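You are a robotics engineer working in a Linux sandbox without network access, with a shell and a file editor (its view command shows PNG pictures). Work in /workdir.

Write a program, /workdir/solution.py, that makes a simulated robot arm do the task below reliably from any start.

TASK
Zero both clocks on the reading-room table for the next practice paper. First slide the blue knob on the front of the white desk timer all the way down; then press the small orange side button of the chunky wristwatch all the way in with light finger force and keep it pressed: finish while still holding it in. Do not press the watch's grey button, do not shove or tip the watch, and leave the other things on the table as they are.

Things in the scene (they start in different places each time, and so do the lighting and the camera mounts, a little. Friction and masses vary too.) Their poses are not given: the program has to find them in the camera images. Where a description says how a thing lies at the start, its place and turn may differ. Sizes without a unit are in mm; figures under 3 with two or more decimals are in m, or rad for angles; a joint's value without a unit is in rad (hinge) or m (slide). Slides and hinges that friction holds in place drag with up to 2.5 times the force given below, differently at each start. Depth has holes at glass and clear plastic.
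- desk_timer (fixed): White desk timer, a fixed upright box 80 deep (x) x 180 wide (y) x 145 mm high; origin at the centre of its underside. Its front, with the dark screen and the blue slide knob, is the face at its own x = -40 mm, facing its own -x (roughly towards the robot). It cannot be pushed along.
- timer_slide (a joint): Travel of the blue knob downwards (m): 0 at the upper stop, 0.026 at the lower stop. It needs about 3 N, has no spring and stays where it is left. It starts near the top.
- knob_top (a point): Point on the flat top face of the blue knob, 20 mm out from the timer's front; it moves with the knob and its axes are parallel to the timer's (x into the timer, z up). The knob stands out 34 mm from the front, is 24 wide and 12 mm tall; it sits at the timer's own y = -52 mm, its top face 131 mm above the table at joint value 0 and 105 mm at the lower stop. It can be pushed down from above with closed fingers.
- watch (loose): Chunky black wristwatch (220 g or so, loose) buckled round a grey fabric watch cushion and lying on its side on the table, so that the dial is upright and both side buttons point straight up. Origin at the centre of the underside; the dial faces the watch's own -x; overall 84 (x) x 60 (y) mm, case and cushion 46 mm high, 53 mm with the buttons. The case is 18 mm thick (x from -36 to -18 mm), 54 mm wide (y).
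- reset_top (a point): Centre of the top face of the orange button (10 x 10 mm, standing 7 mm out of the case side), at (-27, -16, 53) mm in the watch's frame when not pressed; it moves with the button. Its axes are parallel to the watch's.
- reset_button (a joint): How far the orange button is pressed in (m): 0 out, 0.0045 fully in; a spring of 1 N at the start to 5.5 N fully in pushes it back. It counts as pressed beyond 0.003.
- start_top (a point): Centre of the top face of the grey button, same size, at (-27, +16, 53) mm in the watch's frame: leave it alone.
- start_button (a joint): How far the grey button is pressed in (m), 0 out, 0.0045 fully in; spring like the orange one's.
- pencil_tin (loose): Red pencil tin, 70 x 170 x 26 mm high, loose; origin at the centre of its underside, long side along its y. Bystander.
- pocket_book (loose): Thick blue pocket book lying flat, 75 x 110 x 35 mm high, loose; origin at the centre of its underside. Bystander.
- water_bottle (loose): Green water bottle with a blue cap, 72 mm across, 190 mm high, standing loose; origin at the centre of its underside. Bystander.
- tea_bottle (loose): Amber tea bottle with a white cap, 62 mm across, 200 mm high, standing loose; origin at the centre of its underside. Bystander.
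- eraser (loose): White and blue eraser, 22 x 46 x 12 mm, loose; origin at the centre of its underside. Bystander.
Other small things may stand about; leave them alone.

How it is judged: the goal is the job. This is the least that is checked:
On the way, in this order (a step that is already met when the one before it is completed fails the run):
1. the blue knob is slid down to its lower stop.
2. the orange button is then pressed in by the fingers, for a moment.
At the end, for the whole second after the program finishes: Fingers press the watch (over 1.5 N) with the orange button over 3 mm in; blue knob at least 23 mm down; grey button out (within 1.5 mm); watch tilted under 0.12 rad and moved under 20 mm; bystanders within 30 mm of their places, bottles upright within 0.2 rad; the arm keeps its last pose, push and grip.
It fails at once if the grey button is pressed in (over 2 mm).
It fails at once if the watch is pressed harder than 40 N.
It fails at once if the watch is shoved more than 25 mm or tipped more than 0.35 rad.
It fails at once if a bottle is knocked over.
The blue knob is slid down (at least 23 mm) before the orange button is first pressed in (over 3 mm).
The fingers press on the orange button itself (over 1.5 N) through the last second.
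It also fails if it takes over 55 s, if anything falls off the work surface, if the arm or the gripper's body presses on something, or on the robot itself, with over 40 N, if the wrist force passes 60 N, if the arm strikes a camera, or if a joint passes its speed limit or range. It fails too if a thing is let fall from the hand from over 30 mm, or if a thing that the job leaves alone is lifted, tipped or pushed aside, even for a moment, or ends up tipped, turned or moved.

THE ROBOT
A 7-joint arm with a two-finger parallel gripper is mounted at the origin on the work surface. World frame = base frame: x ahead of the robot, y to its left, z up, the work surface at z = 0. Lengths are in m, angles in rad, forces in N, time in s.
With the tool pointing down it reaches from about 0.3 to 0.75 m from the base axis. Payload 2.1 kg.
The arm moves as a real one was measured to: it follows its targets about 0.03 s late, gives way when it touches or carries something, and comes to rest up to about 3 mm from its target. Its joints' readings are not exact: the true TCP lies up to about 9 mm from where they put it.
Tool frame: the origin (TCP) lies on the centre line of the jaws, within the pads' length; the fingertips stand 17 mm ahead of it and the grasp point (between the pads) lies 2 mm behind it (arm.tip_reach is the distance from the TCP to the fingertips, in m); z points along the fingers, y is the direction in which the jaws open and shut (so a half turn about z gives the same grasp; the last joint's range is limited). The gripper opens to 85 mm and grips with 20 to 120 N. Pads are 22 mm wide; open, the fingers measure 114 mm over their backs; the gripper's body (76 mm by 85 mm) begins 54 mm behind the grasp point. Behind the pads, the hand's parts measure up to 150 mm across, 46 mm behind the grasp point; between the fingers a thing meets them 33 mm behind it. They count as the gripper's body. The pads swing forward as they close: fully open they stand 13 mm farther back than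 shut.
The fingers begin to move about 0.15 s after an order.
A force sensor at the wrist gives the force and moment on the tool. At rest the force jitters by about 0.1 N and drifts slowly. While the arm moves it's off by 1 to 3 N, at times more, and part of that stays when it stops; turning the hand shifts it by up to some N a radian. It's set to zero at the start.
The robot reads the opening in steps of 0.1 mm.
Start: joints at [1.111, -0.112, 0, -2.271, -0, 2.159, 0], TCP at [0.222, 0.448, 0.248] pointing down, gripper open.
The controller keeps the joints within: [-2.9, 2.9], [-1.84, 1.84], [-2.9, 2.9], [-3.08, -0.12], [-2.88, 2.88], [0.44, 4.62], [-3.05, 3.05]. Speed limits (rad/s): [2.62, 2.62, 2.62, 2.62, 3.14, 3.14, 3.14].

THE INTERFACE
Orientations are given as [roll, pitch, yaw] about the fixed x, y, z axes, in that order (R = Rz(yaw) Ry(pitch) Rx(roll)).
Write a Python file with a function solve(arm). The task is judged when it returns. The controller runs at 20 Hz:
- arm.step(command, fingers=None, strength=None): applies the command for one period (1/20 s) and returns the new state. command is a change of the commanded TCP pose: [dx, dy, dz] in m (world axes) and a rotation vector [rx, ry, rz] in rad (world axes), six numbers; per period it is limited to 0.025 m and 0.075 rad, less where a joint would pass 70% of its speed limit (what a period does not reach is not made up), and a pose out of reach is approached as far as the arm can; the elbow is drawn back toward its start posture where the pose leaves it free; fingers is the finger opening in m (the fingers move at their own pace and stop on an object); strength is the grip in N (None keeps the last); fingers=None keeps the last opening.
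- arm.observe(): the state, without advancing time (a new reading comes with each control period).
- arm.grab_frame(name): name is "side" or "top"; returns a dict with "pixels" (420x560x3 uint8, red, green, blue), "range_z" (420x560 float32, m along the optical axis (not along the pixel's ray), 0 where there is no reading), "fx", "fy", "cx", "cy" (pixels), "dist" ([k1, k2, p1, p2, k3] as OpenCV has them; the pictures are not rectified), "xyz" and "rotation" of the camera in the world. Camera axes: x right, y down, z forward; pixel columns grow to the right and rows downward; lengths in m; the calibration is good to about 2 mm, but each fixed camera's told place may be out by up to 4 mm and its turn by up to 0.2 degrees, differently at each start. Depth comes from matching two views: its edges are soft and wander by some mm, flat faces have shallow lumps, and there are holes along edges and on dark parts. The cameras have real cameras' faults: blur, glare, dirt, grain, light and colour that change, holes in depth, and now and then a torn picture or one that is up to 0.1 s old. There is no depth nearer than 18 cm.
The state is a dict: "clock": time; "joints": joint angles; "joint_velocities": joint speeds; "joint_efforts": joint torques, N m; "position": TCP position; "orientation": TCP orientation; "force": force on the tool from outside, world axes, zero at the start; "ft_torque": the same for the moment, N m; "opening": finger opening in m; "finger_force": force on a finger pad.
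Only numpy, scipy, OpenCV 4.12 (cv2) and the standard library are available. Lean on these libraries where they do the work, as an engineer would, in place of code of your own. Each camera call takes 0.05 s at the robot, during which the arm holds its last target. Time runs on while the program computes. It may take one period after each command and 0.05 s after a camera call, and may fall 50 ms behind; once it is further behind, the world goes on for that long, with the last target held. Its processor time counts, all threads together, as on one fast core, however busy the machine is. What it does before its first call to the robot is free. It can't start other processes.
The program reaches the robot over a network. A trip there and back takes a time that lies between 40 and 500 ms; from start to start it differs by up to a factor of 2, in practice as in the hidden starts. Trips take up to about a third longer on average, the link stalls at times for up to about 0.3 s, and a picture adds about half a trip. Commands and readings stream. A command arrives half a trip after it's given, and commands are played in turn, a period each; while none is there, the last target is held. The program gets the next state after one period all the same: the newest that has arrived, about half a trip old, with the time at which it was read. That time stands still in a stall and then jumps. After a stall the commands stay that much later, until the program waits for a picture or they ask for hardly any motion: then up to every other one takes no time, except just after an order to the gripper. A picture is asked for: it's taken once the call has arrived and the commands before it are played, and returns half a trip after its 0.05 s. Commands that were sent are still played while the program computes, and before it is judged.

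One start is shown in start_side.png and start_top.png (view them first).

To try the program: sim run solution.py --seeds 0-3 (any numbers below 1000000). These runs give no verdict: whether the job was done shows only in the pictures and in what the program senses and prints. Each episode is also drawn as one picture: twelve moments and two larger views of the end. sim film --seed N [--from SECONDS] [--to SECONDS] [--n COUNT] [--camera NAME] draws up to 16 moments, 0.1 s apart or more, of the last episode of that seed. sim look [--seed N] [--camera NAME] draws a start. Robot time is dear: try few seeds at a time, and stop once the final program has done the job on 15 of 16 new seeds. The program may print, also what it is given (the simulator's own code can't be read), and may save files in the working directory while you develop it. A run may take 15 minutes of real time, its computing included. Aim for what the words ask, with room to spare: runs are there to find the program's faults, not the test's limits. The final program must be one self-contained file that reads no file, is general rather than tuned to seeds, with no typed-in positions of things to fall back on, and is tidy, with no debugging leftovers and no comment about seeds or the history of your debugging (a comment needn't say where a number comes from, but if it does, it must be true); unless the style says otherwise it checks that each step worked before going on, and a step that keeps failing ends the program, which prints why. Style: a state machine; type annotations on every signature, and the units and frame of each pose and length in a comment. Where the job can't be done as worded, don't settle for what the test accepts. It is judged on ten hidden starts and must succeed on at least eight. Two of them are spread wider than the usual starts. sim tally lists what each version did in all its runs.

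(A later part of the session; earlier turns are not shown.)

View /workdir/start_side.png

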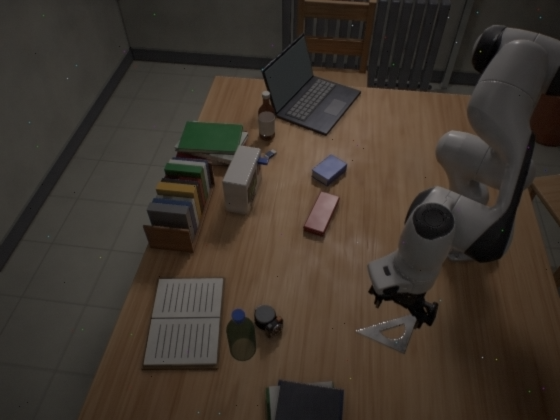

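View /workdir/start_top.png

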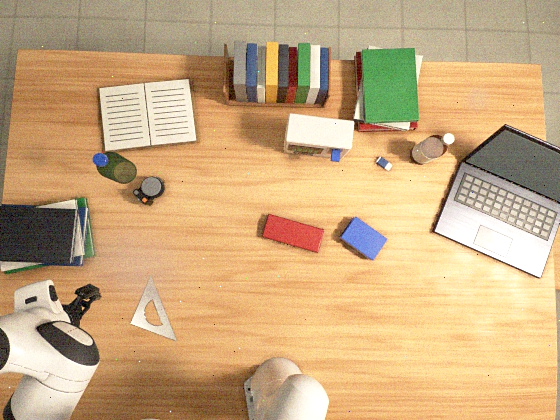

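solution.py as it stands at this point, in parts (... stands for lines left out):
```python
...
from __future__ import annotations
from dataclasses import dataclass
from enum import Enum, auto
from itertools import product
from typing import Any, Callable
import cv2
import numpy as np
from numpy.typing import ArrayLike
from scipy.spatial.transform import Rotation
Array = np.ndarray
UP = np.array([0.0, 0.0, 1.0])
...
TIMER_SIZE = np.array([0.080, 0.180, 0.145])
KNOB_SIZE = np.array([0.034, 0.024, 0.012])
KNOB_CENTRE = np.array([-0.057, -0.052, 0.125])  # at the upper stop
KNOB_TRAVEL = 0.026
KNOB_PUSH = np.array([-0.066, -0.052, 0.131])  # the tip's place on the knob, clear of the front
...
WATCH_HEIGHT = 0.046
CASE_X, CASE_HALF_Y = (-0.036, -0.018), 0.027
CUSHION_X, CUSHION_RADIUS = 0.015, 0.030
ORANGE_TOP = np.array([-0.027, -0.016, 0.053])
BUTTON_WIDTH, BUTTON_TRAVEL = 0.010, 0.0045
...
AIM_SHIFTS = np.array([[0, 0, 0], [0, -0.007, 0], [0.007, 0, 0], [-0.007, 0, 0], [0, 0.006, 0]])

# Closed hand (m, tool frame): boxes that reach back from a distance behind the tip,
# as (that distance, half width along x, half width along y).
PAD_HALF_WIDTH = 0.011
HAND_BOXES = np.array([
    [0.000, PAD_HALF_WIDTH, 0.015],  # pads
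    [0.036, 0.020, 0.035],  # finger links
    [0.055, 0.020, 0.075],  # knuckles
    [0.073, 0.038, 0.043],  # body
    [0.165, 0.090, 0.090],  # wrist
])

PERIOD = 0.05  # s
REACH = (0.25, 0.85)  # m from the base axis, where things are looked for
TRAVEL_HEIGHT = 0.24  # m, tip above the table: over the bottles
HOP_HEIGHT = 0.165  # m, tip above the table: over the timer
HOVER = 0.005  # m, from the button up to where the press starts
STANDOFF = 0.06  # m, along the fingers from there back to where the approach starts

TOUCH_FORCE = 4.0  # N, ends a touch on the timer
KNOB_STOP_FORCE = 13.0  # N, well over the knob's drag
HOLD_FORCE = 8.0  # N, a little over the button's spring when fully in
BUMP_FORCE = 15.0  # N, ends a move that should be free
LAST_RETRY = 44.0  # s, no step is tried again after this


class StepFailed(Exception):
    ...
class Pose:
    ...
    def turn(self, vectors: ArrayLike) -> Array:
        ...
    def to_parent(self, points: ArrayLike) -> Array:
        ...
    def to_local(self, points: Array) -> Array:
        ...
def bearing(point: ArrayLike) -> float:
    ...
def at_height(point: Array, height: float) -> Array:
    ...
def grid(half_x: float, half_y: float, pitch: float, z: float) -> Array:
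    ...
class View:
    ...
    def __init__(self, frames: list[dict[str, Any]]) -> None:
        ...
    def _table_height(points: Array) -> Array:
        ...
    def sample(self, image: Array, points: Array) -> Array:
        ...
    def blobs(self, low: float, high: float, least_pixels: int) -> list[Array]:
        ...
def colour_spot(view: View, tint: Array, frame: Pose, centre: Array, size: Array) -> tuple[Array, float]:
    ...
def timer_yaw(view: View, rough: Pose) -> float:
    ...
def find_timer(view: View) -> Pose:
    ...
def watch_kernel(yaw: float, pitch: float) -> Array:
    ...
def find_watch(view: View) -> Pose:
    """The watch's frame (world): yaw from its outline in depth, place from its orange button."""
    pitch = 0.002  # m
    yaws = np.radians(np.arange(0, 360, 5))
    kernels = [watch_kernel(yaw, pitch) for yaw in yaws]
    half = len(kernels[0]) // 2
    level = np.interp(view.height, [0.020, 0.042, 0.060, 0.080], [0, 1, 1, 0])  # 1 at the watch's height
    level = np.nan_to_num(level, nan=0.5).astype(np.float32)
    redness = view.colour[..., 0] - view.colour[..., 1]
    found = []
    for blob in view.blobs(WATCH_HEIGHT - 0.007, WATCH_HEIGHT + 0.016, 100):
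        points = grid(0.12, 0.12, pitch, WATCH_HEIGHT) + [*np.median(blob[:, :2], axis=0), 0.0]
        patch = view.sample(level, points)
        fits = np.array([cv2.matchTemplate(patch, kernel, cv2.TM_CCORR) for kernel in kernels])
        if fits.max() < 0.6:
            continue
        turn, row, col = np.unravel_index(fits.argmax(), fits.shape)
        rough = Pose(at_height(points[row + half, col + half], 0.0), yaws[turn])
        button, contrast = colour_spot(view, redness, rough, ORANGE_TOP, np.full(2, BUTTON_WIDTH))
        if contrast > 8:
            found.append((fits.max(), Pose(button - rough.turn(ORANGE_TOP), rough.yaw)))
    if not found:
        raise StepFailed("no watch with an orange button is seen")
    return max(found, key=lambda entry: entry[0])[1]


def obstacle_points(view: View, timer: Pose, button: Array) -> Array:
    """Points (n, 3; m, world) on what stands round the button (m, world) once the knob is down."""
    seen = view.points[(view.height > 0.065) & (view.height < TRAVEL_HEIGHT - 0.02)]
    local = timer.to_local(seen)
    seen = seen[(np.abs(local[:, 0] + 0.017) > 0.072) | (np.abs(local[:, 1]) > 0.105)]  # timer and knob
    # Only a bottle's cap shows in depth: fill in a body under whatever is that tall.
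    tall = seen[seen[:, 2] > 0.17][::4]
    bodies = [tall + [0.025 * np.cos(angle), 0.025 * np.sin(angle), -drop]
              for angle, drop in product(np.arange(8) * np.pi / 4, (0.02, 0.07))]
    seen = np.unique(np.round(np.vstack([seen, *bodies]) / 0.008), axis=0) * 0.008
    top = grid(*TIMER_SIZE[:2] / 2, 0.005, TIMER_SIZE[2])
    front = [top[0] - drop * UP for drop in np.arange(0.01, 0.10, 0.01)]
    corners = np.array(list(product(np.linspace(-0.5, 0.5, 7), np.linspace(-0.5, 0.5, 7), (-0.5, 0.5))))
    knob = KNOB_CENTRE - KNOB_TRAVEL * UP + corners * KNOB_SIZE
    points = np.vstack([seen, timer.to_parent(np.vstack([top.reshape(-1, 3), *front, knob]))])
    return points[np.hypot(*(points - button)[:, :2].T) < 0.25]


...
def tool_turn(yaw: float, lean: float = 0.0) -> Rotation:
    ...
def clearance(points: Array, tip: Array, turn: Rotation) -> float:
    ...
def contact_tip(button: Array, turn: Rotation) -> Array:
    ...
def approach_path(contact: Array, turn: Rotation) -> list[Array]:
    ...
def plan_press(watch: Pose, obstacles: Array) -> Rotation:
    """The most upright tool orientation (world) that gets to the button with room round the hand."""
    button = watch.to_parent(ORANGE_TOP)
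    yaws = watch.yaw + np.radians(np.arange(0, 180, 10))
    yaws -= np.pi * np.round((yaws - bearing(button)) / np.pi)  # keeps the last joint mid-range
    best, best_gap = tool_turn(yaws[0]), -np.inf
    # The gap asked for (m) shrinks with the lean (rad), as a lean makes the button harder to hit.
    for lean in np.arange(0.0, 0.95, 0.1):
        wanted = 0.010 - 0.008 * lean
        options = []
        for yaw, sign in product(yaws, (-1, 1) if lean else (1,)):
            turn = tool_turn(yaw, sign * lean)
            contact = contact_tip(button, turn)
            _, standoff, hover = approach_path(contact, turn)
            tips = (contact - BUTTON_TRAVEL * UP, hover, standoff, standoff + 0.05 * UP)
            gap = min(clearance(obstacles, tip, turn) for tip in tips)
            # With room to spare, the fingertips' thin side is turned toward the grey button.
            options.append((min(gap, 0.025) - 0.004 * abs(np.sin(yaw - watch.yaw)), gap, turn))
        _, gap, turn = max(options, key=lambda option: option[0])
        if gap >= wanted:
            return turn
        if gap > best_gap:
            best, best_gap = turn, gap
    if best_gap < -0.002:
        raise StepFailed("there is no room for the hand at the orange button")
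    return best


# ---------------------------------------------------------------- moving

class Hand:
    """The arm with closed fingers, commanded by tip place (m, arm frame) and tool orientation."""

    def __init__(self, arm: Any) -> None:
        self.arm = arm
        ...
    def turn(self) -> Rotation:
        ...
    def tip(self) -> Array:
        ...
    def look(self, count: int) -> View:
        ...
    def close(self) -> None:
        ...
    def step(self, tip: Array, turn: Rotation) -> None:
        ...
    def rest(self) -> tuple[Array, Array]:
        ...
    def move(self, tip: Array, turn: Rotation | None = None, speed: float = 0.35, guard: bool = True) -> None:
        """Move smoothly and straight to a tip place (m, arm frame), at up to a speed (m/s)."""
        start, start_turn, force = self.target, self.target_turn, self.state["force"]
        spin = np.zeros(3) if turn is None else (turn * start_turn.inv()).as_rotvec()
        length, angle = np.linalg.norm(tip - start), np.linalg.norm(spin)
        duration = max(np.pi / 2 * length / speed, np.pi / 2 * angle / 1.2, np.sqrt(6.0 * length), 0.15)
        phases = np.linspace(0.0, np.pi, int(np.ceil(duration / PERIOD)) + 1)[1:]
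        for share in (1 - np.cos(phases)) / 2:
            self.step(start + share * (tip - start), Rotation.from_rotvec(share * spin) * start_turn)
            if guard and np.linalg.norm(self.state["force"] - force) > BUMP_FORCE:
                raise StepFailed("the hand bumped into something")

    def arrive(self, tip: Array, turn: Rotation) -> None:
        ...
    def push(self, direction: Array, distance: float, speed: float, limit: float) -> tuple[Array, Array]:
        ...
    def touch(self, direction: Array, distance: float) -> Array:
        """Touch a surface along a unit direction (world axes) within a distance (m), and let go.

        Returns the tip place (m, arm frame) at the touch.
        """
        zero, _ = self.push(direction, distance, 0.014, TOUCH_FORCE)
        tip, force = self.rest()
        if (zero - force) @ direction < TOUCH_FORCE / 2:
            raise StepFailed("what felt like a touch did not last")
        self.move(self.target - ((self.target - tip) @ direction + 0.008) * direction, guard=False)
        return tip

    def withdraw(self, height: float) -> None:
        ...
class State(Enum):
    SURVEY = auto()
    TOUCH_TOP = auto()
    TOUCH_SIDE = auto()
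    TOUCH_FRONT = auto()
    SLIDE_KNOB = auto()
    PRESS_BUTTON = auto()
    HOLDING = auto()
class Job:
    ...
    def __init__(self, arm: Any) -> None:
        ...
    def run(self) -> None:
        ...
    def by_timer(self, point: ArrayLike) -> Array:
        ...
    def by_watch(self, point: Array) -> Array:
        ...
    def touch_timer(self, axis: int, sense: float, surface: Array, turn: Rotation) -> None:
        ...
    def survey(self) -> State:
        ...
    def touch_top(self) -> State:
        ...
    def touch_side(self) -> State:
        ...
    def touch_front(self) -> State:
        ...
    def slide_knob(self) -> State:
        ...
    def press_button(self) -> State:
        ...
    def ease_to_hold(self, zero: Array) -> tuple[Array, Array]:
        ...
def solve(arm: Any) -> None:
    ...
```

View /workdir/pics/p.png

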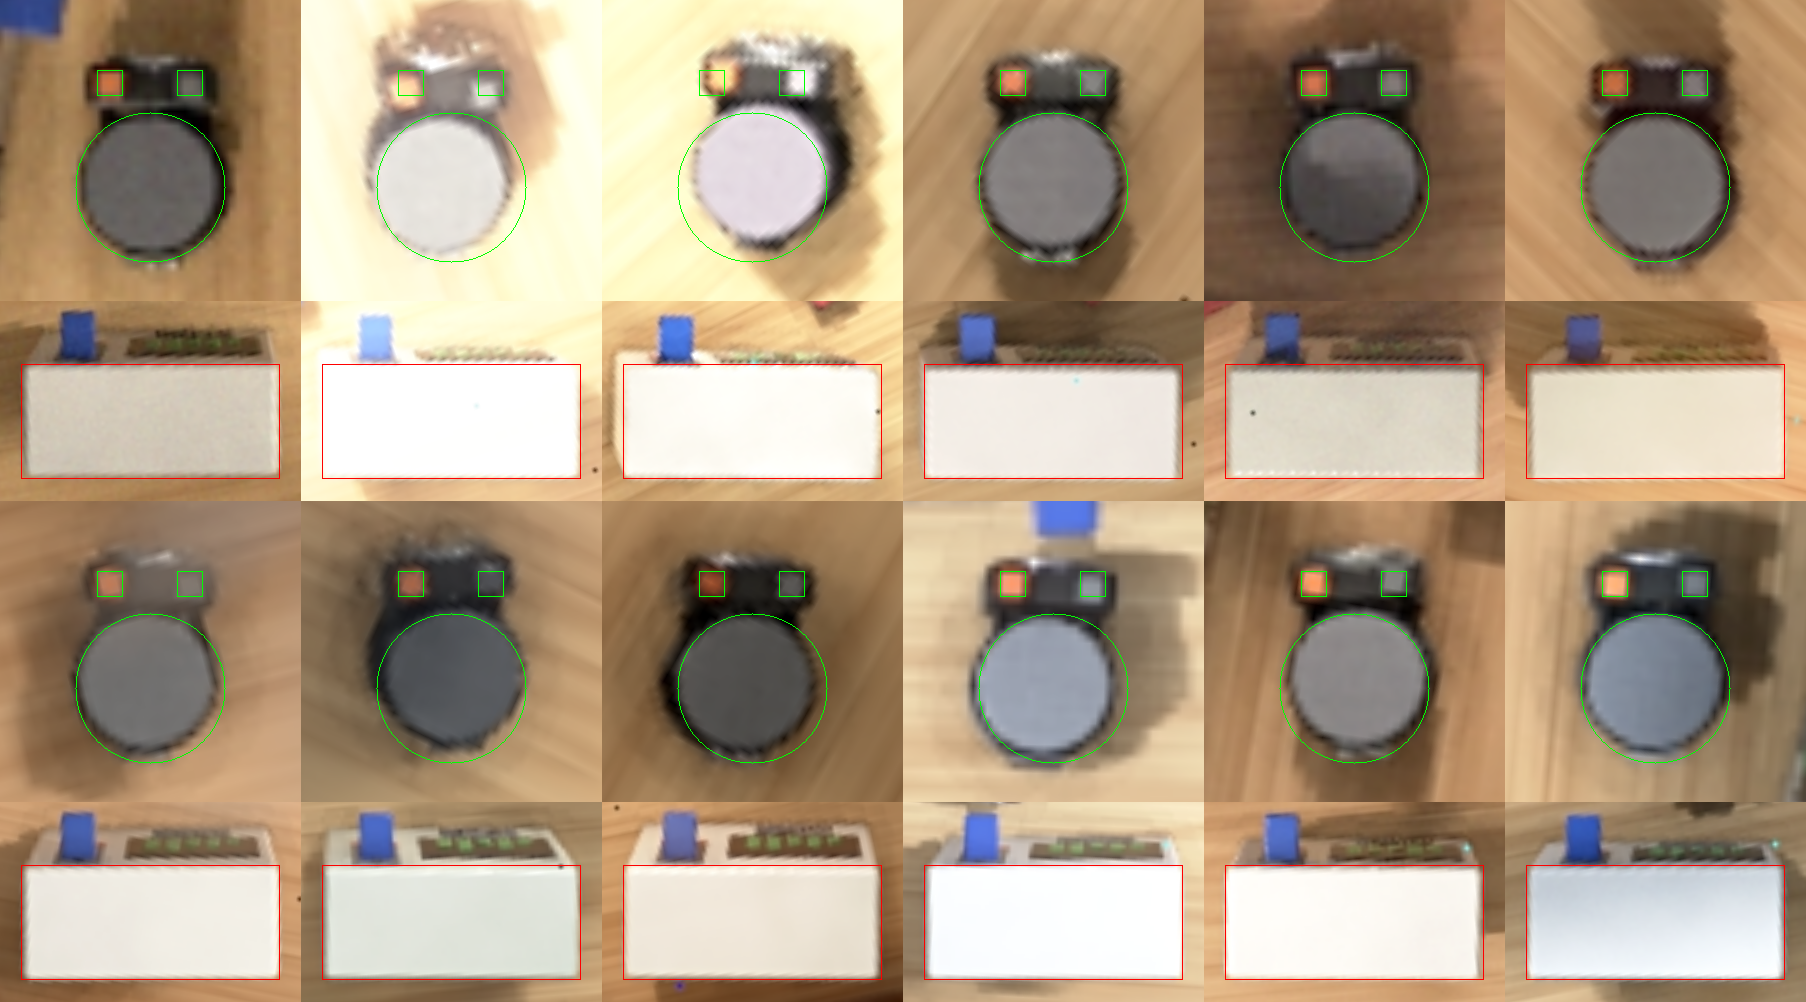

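```bash
cd /workdir; python3 - <<'E'
s=open('solution.py').read()
s=s.replace("redness = view.colour[..., 0] - view.colour[..., 1]","warmth = view.colour @ np.float32([1.0, -0.3, -0.7])  # still shows orange where red is burnt out").replace("colour_spot(view, redness","colour_spot(view, warmth").replace("if contrast > 8:","if contrast > 12:").replace("np.sqrt(6.0 * length)","np.sqrt(8.0 * length)")
open('solution.py','w').write(s)
E
python3 tp.py 'data/s*' | grep -o "spot.*"
cat > wrap.txt <<'E'


# ---- development logging
import pickle as _pk
class _Spy:
    def __init__(s,a): s.a=a; s.tip_reach=a.tip_reach; s.log=[]; s.frames=[]
    def observe(s): return s.a.observe()
    def step(s,*a,**k):
        r=s.a.step(*a,**k); s.log.append(r); return r
    def grab_frame(s,n):
        f=s.a.grab_frame(n); s.frames.append(dict(f,name=n)); return f
def solve(arm):
    np.set_printoptions(precision=1,suppress=True)
    a=_Spy(arm); j=Job(a); z=[]; e=j.ease_to_hold
    j.ease_to_hold=lambda zero:(z.append((zero,len(a.log))),e(zero))[1]
    j.run(); t=j.hand.state['clock']
    for _ in range(24): a.step(np.zeros(6))
    for n in('side','side','side','top'): a.grab_frame(n)
    b=j.watch.to_parent(ORANGE_TOP)
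    print('t',round(t,1),'trip',round(j.hand.trip,3),'offset',j.offset*1e3,'button',b*1e3,'lean',round(j.press_turn.as_euler('xyz')[1],2),'id %.4f'%j.timer.origin[0])
    if z:
        F=np.array([l['force'] for l in a.log[-24:]])-z[-1][0]
        print('hold F',F.mean(0),'min',F[:,2].min().round(1),'finger',round(a.log[-1]['finger_force'],1),'peak',max(l['force'][2]-z[-1][0][2] for l in a.log[z[-1][1]:]).round(1),'tip-expected',(j.hand.tip()-j.by_watch(contact_tip(b,j.press_turn))+BUTTON_TRAVEL*UP)*1e3)
    _pk.dump(dict(log=a.log,frames=a.frames,b=b),open('data/r_%.4f.pkl'%j.timer.origin[0],'wb'))
E
cat solution.py wrap.txt > dev.py; sim run dev.py --seeds 0,5
```

View /workdir/pics/p.png

```text
spot 93 [ 2.5 -1.5]   spot 53 [ 2. -0.]
spot 79 [ 0. -2.]   spot 28 [5.  2.5]
spot 154 [-1.   0.5]   spot 35 [4.  0.5]
spot 96 [-0.   0.5]   spot 59 [2.5 1.5]
spot 74 [-0.5 -0.5]   spot 59 [3.  0.5]
spot 71 [-2. -3.]   spot 49 [2.5 0.5]
spot 106 [ 0.5 -1.5]   spot 38 [4. 0.]
spot 109 [ 0. -2.]   spot 45 [5.5 0.5]
spot 91 [ 1.  -0.5]   spot 46 [2. 2.]
spot 118 [-0.5 -0. ]   spot 64 [1.  2.5]
spot 118 [ 0.  -0.5]   spot 66 [ 4.5 -2. ]
spot 109 [ 2.5 -2.5]   spot 63 [ 1.5 -0. ]
seed 0: ran (40.93 s, 0.19 s of it while the program computed)
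  peaks (forces smoothed over 0.04 s; joint_speed as a share of its limit): {'wrist_N': 21.08, 'joint_speed': 0.39}
  printed:
    Knob at its lower stop, 26.8 mm down
    Holding the orange button with 7.7 N; it gave 3.7 mm beyond 2 N
    t 37.7 trip 0.079 offset [3.5 4.2 3. ] button [446.4 -29.3  53. ] lean 0.0 id 0.6745
    hold F [-0.4 -0.1  7.7] min 7.5 finger 3.8 peak 10.5 tip-expected [-0.3  0.2 -1. ]
seed 5: ran (43.44 s, 0.27 s of it while the program computed)
  peaks (forces smoothed over 0.04 s; joint_speed as a share of its limit): {'wrist_N': 18.63, 'joint_speed': 0.62}
  printed:
    Knob at its lower stop, 26.6 mm down
    Holding the orange button with 7.6 N; it gave 4.0 mm beyond 2 N
    t 40.2 trip 0.109 offset [7.7 4.1 2.9] button [539.4 -17.4  53. ] lean -0.7 id 0.6196
    hold F [-0.4 -0.1  7.5] min 7.3 finger 3.7 peak 7.8 tip-expected [ 0.4 -0.1 -2.6]
seed 0 drawn, picture: /workdir/pics/film_15_0.png
seed 5 drawn, picture: /workdir/pics/film_15_5.png
2 run
```

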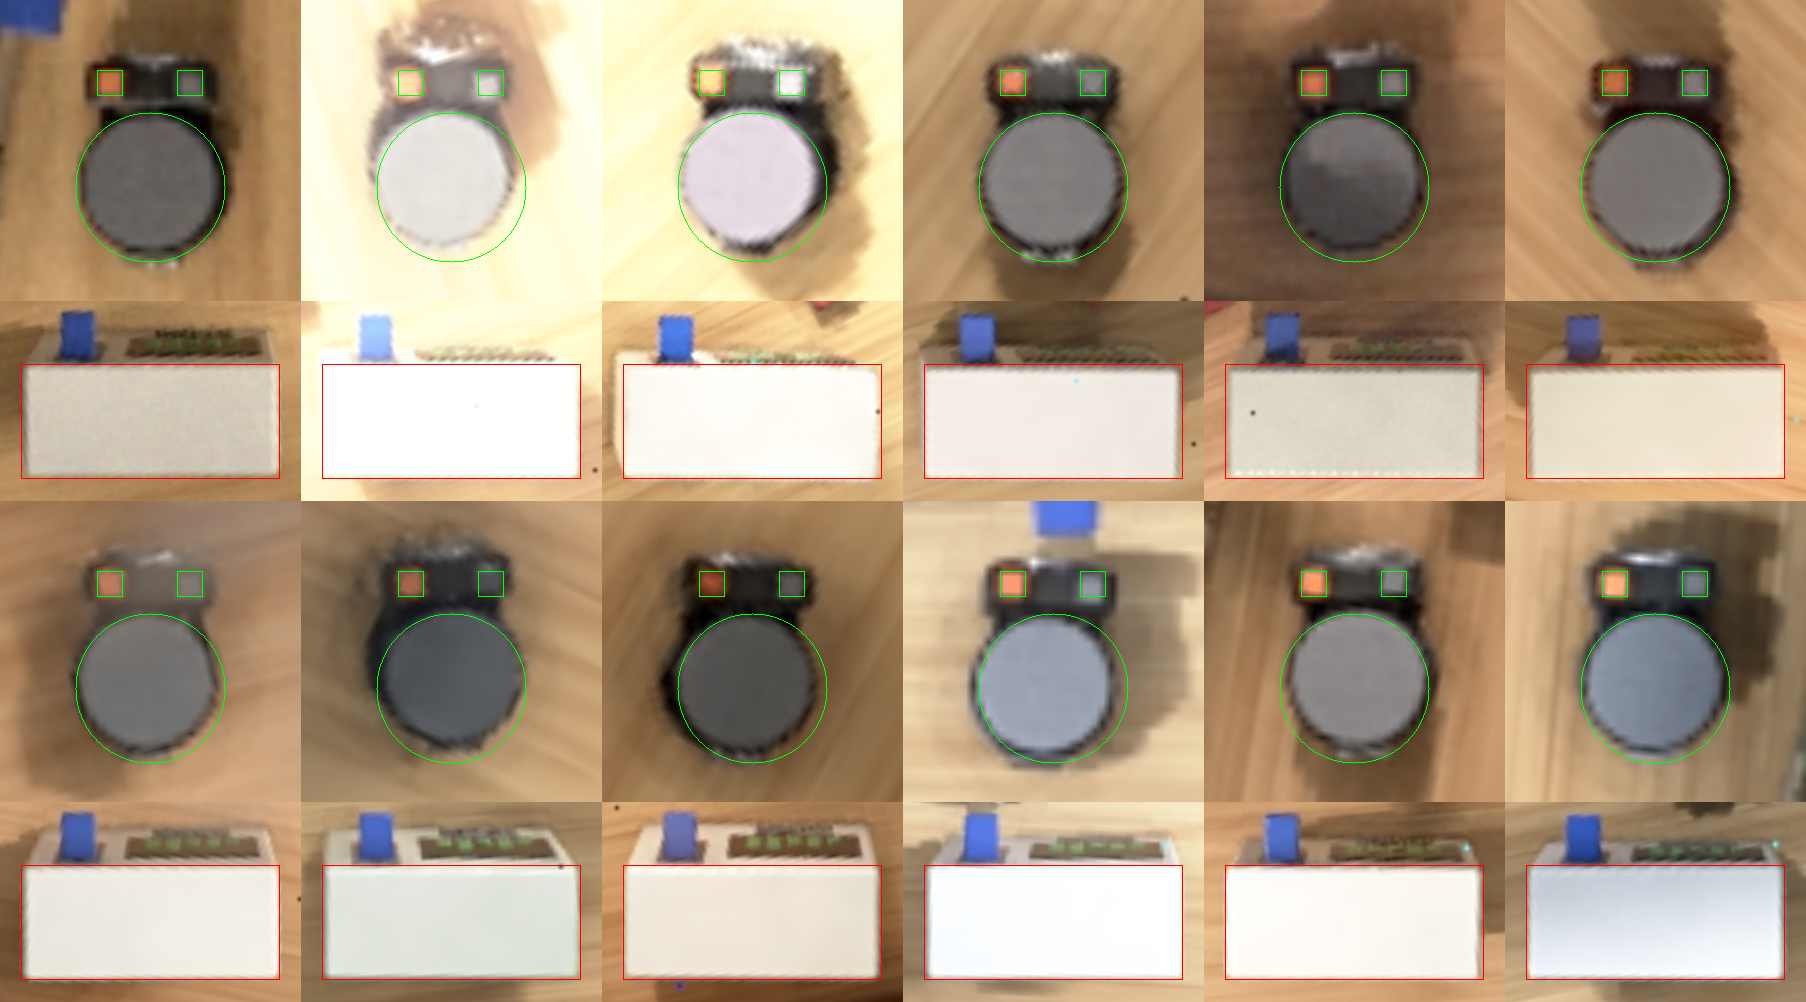

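```bash
cd /workdir; cat solution.py > exp.py; cat >> exp.py <<'E'
def solve(arm):
    np.set_printoptions(precision=1,suppress=True)
    j=Job(arm); j.survey(); j.touch_top(); y=j.timer.yaw; print('top',j.offset*1e3)
    for name,ax,s,p,yaw in(('right',1,1,[-.015,-.101,.131],y+np.pi/2),('left',1,-1,[-.015,.101,.131],y+np.pi/2),('front',0,1,[-.051,-.015,.131],y),('back',0,-1,[.051,-.015,.131],y),('right thin',1,1,[-.015,-.097,.135],y),('left thin',1,-1,[-.015,.097,.135],y)):
        j.offset[:2]=0; j.touch_timer(ax,s,np.array(p),tool_turn(yaw)); print(name,j.offset*1e3,j.hand.state['clock'])
E
sim run exp.py --seeds 3
```

View /workdir/pics/film_15_5.png

```text
seed 3: ran (42.94 s, 0.17 s of it while the program computed)
  peaks (forces smoothed over 0.04 s; joint_speed as a share of its limit): {'wrist_N': 8.4, 'joint_speed': 0.37}
  printed:
    top [0.  0.  2.8]
    right [0.  5.5 2.8] 14.1
    left [0.  6.7 2.8] 19.5
    front [8.1 0.  2.8] 26.5
    back [7.5 0.  2.8] 31.3417
    right thin [ 0.  -0.3  2.8] 36.65
    left thin [ 0.  12.5  2.8] 41.55
seed 3 drawn, picture: /workdir/pics/film_16_3.png
1 run
```

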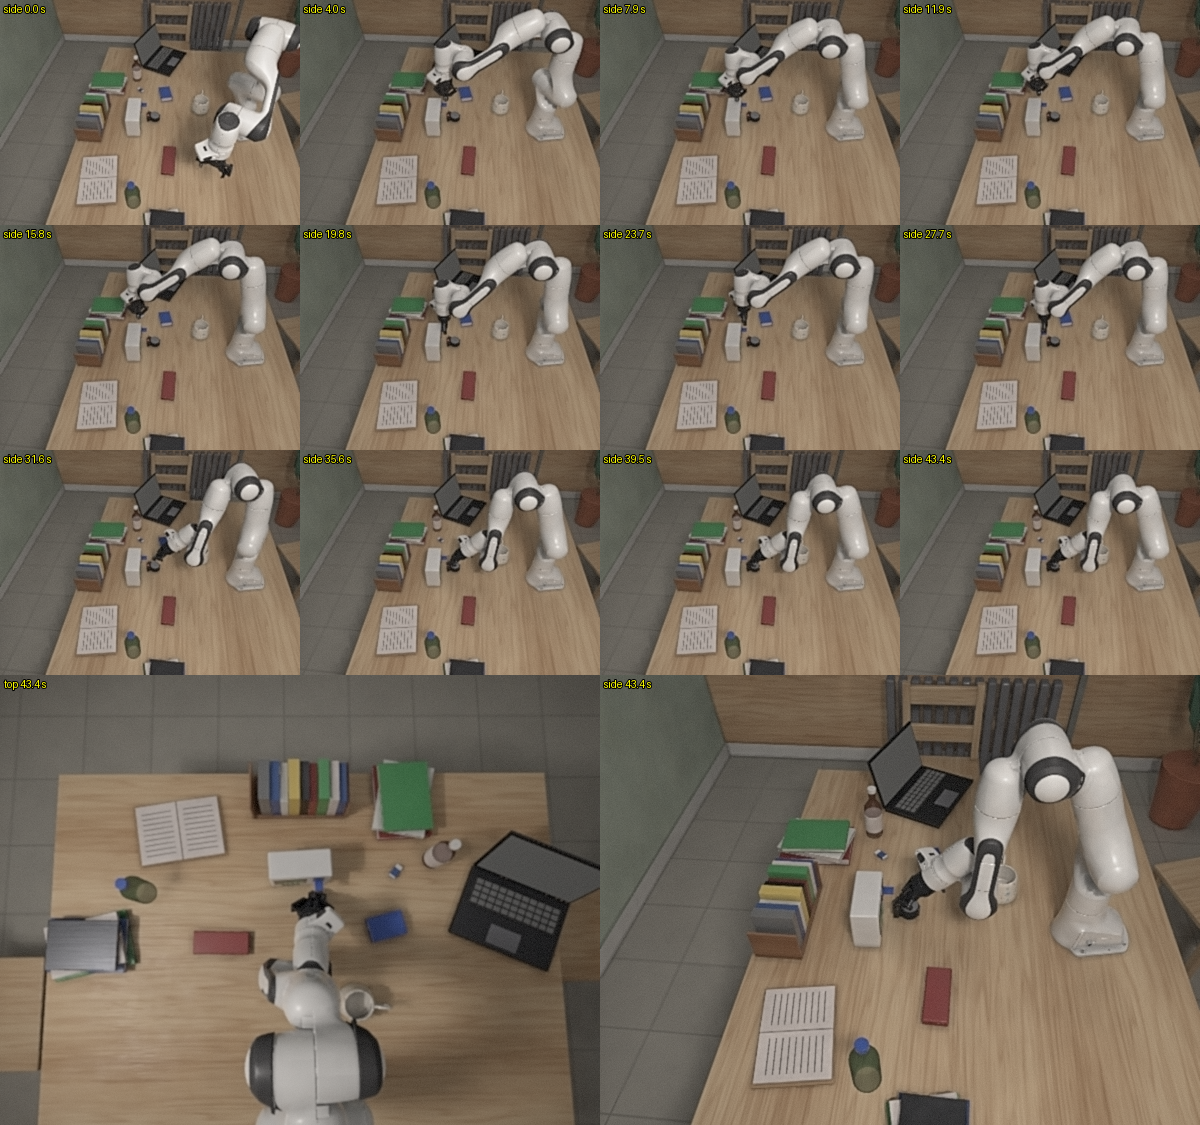

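```bash
cd /workdir; python3 - <<'E'
s=open('solution.py').read()
def rep(a,b):
    global s
    assert s.count(a)==1,a
    s=s.replace(a,b)
rep("    [0.036, 0.020, 0.035],  # finger links\n","    [0.022, 0.014, 0.025],  # finger backs\n    [0.036, 0.020, 0.035],  # finger links\n")
rep("  # wrist\n","  # wrist\n    [0.220, 0.150, 0.130],  # end of the forearm\n")
rep(".T) < 0.25]",".T) < 0.33]")
a=s.index("    best, best_gap = tool_turn"); b=s.index("# ---------------------------------------------------------------- moving")
s=s[:a]+'''    tried = []  # (least gap along the way (m), yaw (rad), orientation)
    for lean in np.arange(0.0, 0.95, 0.1):
        for yaw, sign in product(yaws, (-1, 1) if lean else (1,)):
            turn = tool_turn(yaw, sign * lean)
            contact = contact_tip(button, turn)
            _, standoff, hover = approach_path(contact, turn)
            tips = (contact - BUTTON_TRAVEL * UP, hover, standoff, standoff + 0.05 * UP)
            tried.append((min(clearance(obstacles, tip, turn) for tip in tips), yaw, turn))
        # The gap asked for (m) shrinks with the lean, as a lean makes the button harder to hit.
        roomy = [entry for entry in tried if entry[0] >= 0.010 - 0.008 * lean]
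        if roomy:
            # The shut fingers are narrowest across the pads: that way should face the grey button.
            return max(roomy, key=lambda entry: min(entry[0], 0.025) - 0.008 * abs(np.cos(entry[1] - watch.yaw)))[2]
    gap, _, turn = max(tried, key=lambda entry: entry[0])
    if gap < -0.002:
        raise StepFailed("there is no room for the hand at the orange button")
    return turn


'''+s[b:]
rep("self.push(direction, distance, 0.014, TOUCH_FORCE)","self.push(direction, distance, 0.020, TOUCH_FORCE)")
rep("angle / 1.2","angle / 1.35")
rep("KNOB_STOP_FORCE = 13.0","KNOB_STOP_FORCE = 12.0")
open('solution.py','w').write(s)
E
python3 tp.py 'data/s*' | grep -o "b in T.*"
cat > ends.py <<'E'
from solution import *
import pickle,glob,os,sys
out=[]
for p in sorted(glob.glob('data/r_*'),key=os.path.getmtime)[-int(sys.argv[1]):]:
    d=pickle.load(open(p,'rb')); v=View([f for f in d['frames'] if f['name']=='side'])
    u=cv2.projectPoints(((d['b']-v.eye)@v.axes)[None],np.zeros(3),np.zeros(3),v.matrix,v.dist)[0].ravel().round().astype(int)
    a=v.colour[u[1]-32:u[1]+28,u[0]-30:u[0]+30]; a=(255*np.clip(a/np.percentile(a,97),0,1)**.7).astype(np.uint8)[...,::-1]
    a=cv2.resize(a,None,fx=7,fy=7,interpolation=cv2.INTER_CUBIC); cv2.putText(a,p[7:13],(5,20),0,.7,(0,0,0),2); out.append(a)
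out+=[out[0]*0]*(-len(out)%4)
cv2.imwrite('pics/ends.png',np.vstack([np.hstack(out[i:i+4]) for i in range(0,len(out),4)]))
E
cat solution.py wrap.txt > dev.py; sim run dev.py --seeds 1,11,18,20; python3 ends.py 6
```

View /workdir/pics/ends.png

```text
b in T [-0.085 -0.031] 1954 [-0.6  -0.35] 0.0063 0.23 0.18
b in T [-0.08 -0.47] 360 [ 0.   -0.35] 0.12 0.15 0.02
b in T [-0.065 -0.482] 345 [ 0.   -2.27] 0.0608 0.15 0.02
b in T [-0.064 -0.146] 1180 [0.   0.79] 0.0231 0.14 0.02
b in T [-0.143  0.025] 1159 [0.   1.48] 0.0253 0.15 0.02
b in T [-0.26  -0.206] 998 [ 0.   -0.79] 0.1145 0.15 0.02
b in T [-0.239 -0.039] 1185 [0.   1.31] 0.0891 0.14 0.02
b in T [-0.24   0.198] 1328 [0.   2.01] 0.0567 0.14 0.02
b in T [-0.233  0.209] 1104 [0.   0.52] 0.0816 0.14 0.02
b in T [-0.082 -0.035] 1909 [-0.7  -0.52] 0.0057 0.13 0.2
b in T [-0.091  0.071] 1663 [ 0.   -0.17] 0.0113 0.15 0.02
b in T [-0.134  0.045] 1121 [0.   0.09] 0.0271 0.13 0.02
seed 1: ran (38.86 s, 0.19 s of it while the program computed)
  peaks (forces smoothed over 0.04 s; joint_speed as a share of its limit): {'wrist_N': 17.6, 'joint_speed': 0.46}
  printed:
    Knob at its lower stop, 26.6 mm down
    Holding the orange button with 7.8 N; it gave 3.9 mm beyond 2 N
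    t 35.7 trip 0.06 offset [9.3 0.  2.9] button [453.1 308.   53. ] lean 0.0 id 0.6728
    hold F [-0.7 -0.4  8. ] min 7.8 finger 3.9 peak 10.3 tip-expected [-0.1 -0.3 -0.7]
seed 11: ran (40.92 s, 0.17 s of it while the program computed)
  peaks (forces smoothed over 0.04 s; joint_speed as a share of its limit): {'wrist_N': 20.64, 'joint_speed': 0.48}
  printed:
    Knob at its lower stop, 26.5 mm down
    Holding the orange button with 7.9 N; it gave 3.9 mm beyond 2 N
    t 37.6 trip 0.081 offset [7.9 8.8 2.6] button [ 343.2 -321.1   53. ] lean 0.0 id 0.5743
    hold F [-0.4  0.4  7.9] min 7.7 finger 4.0 peak 9.4 tip-expected [-0.2  0.8 -0.6]
seed 18: ran (40.33 s, 0.21 s of it while the program computed)
  peaks (forces smoothed over 0.04 s; joint_speed as a share of its limit): {'wrist_N': 20.5, 'joint_speed': 0.48}
  printed:
    Knob at its lower stop, 26.3 mm down
    Holding the orange button with 7.8 N; it gave 3.9 mm beyond 2 N
    t 37.1 trip 0.083 offset [3.7 5.1 2.6] button [ 321.8 -311.2   53. ] lean 0.0 id 0.5848
    hold F [-0.4  0.4  7.9] min 7.8 finger 3.9 peak 10.5 tip-expected [ 0.1  0.7 -0.7]
seed 20: ran (39.79 s, 0.19 s of it while the program computed)
  peaks (forces smoothed over 0.04 s; joint_speed as a share of its limit): {'wrist_N': 19.78, 'joint_speed': 0.47}
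  printed:
    Knob at its lower stop, 26.5 mm down
    Holding the orange button with 7.7 N; it gave 3.6 mm beyond 2 N
    t 36.5 trip 0.087 offset [5.2 8.4 2.6] button [474.3  64.6  53. ] lean 0.0 id 0.5965
    hold F [-0.4  0.   7.7] min 7.5 finger 3.9 peak 10.7 tip-expected [-0.2 -0.3 -0.6]
seed 1 drawn, picture: /workdir/pics/film_20_1.png
seed 11 drawn, picture: /workdir/pics/film_20_11.png
seed 18 drawn, picture: /workdir/pics/film_20_18.png
seed 20 drawn, picture: /workdir/pics/film_20_20.png
4 run
```

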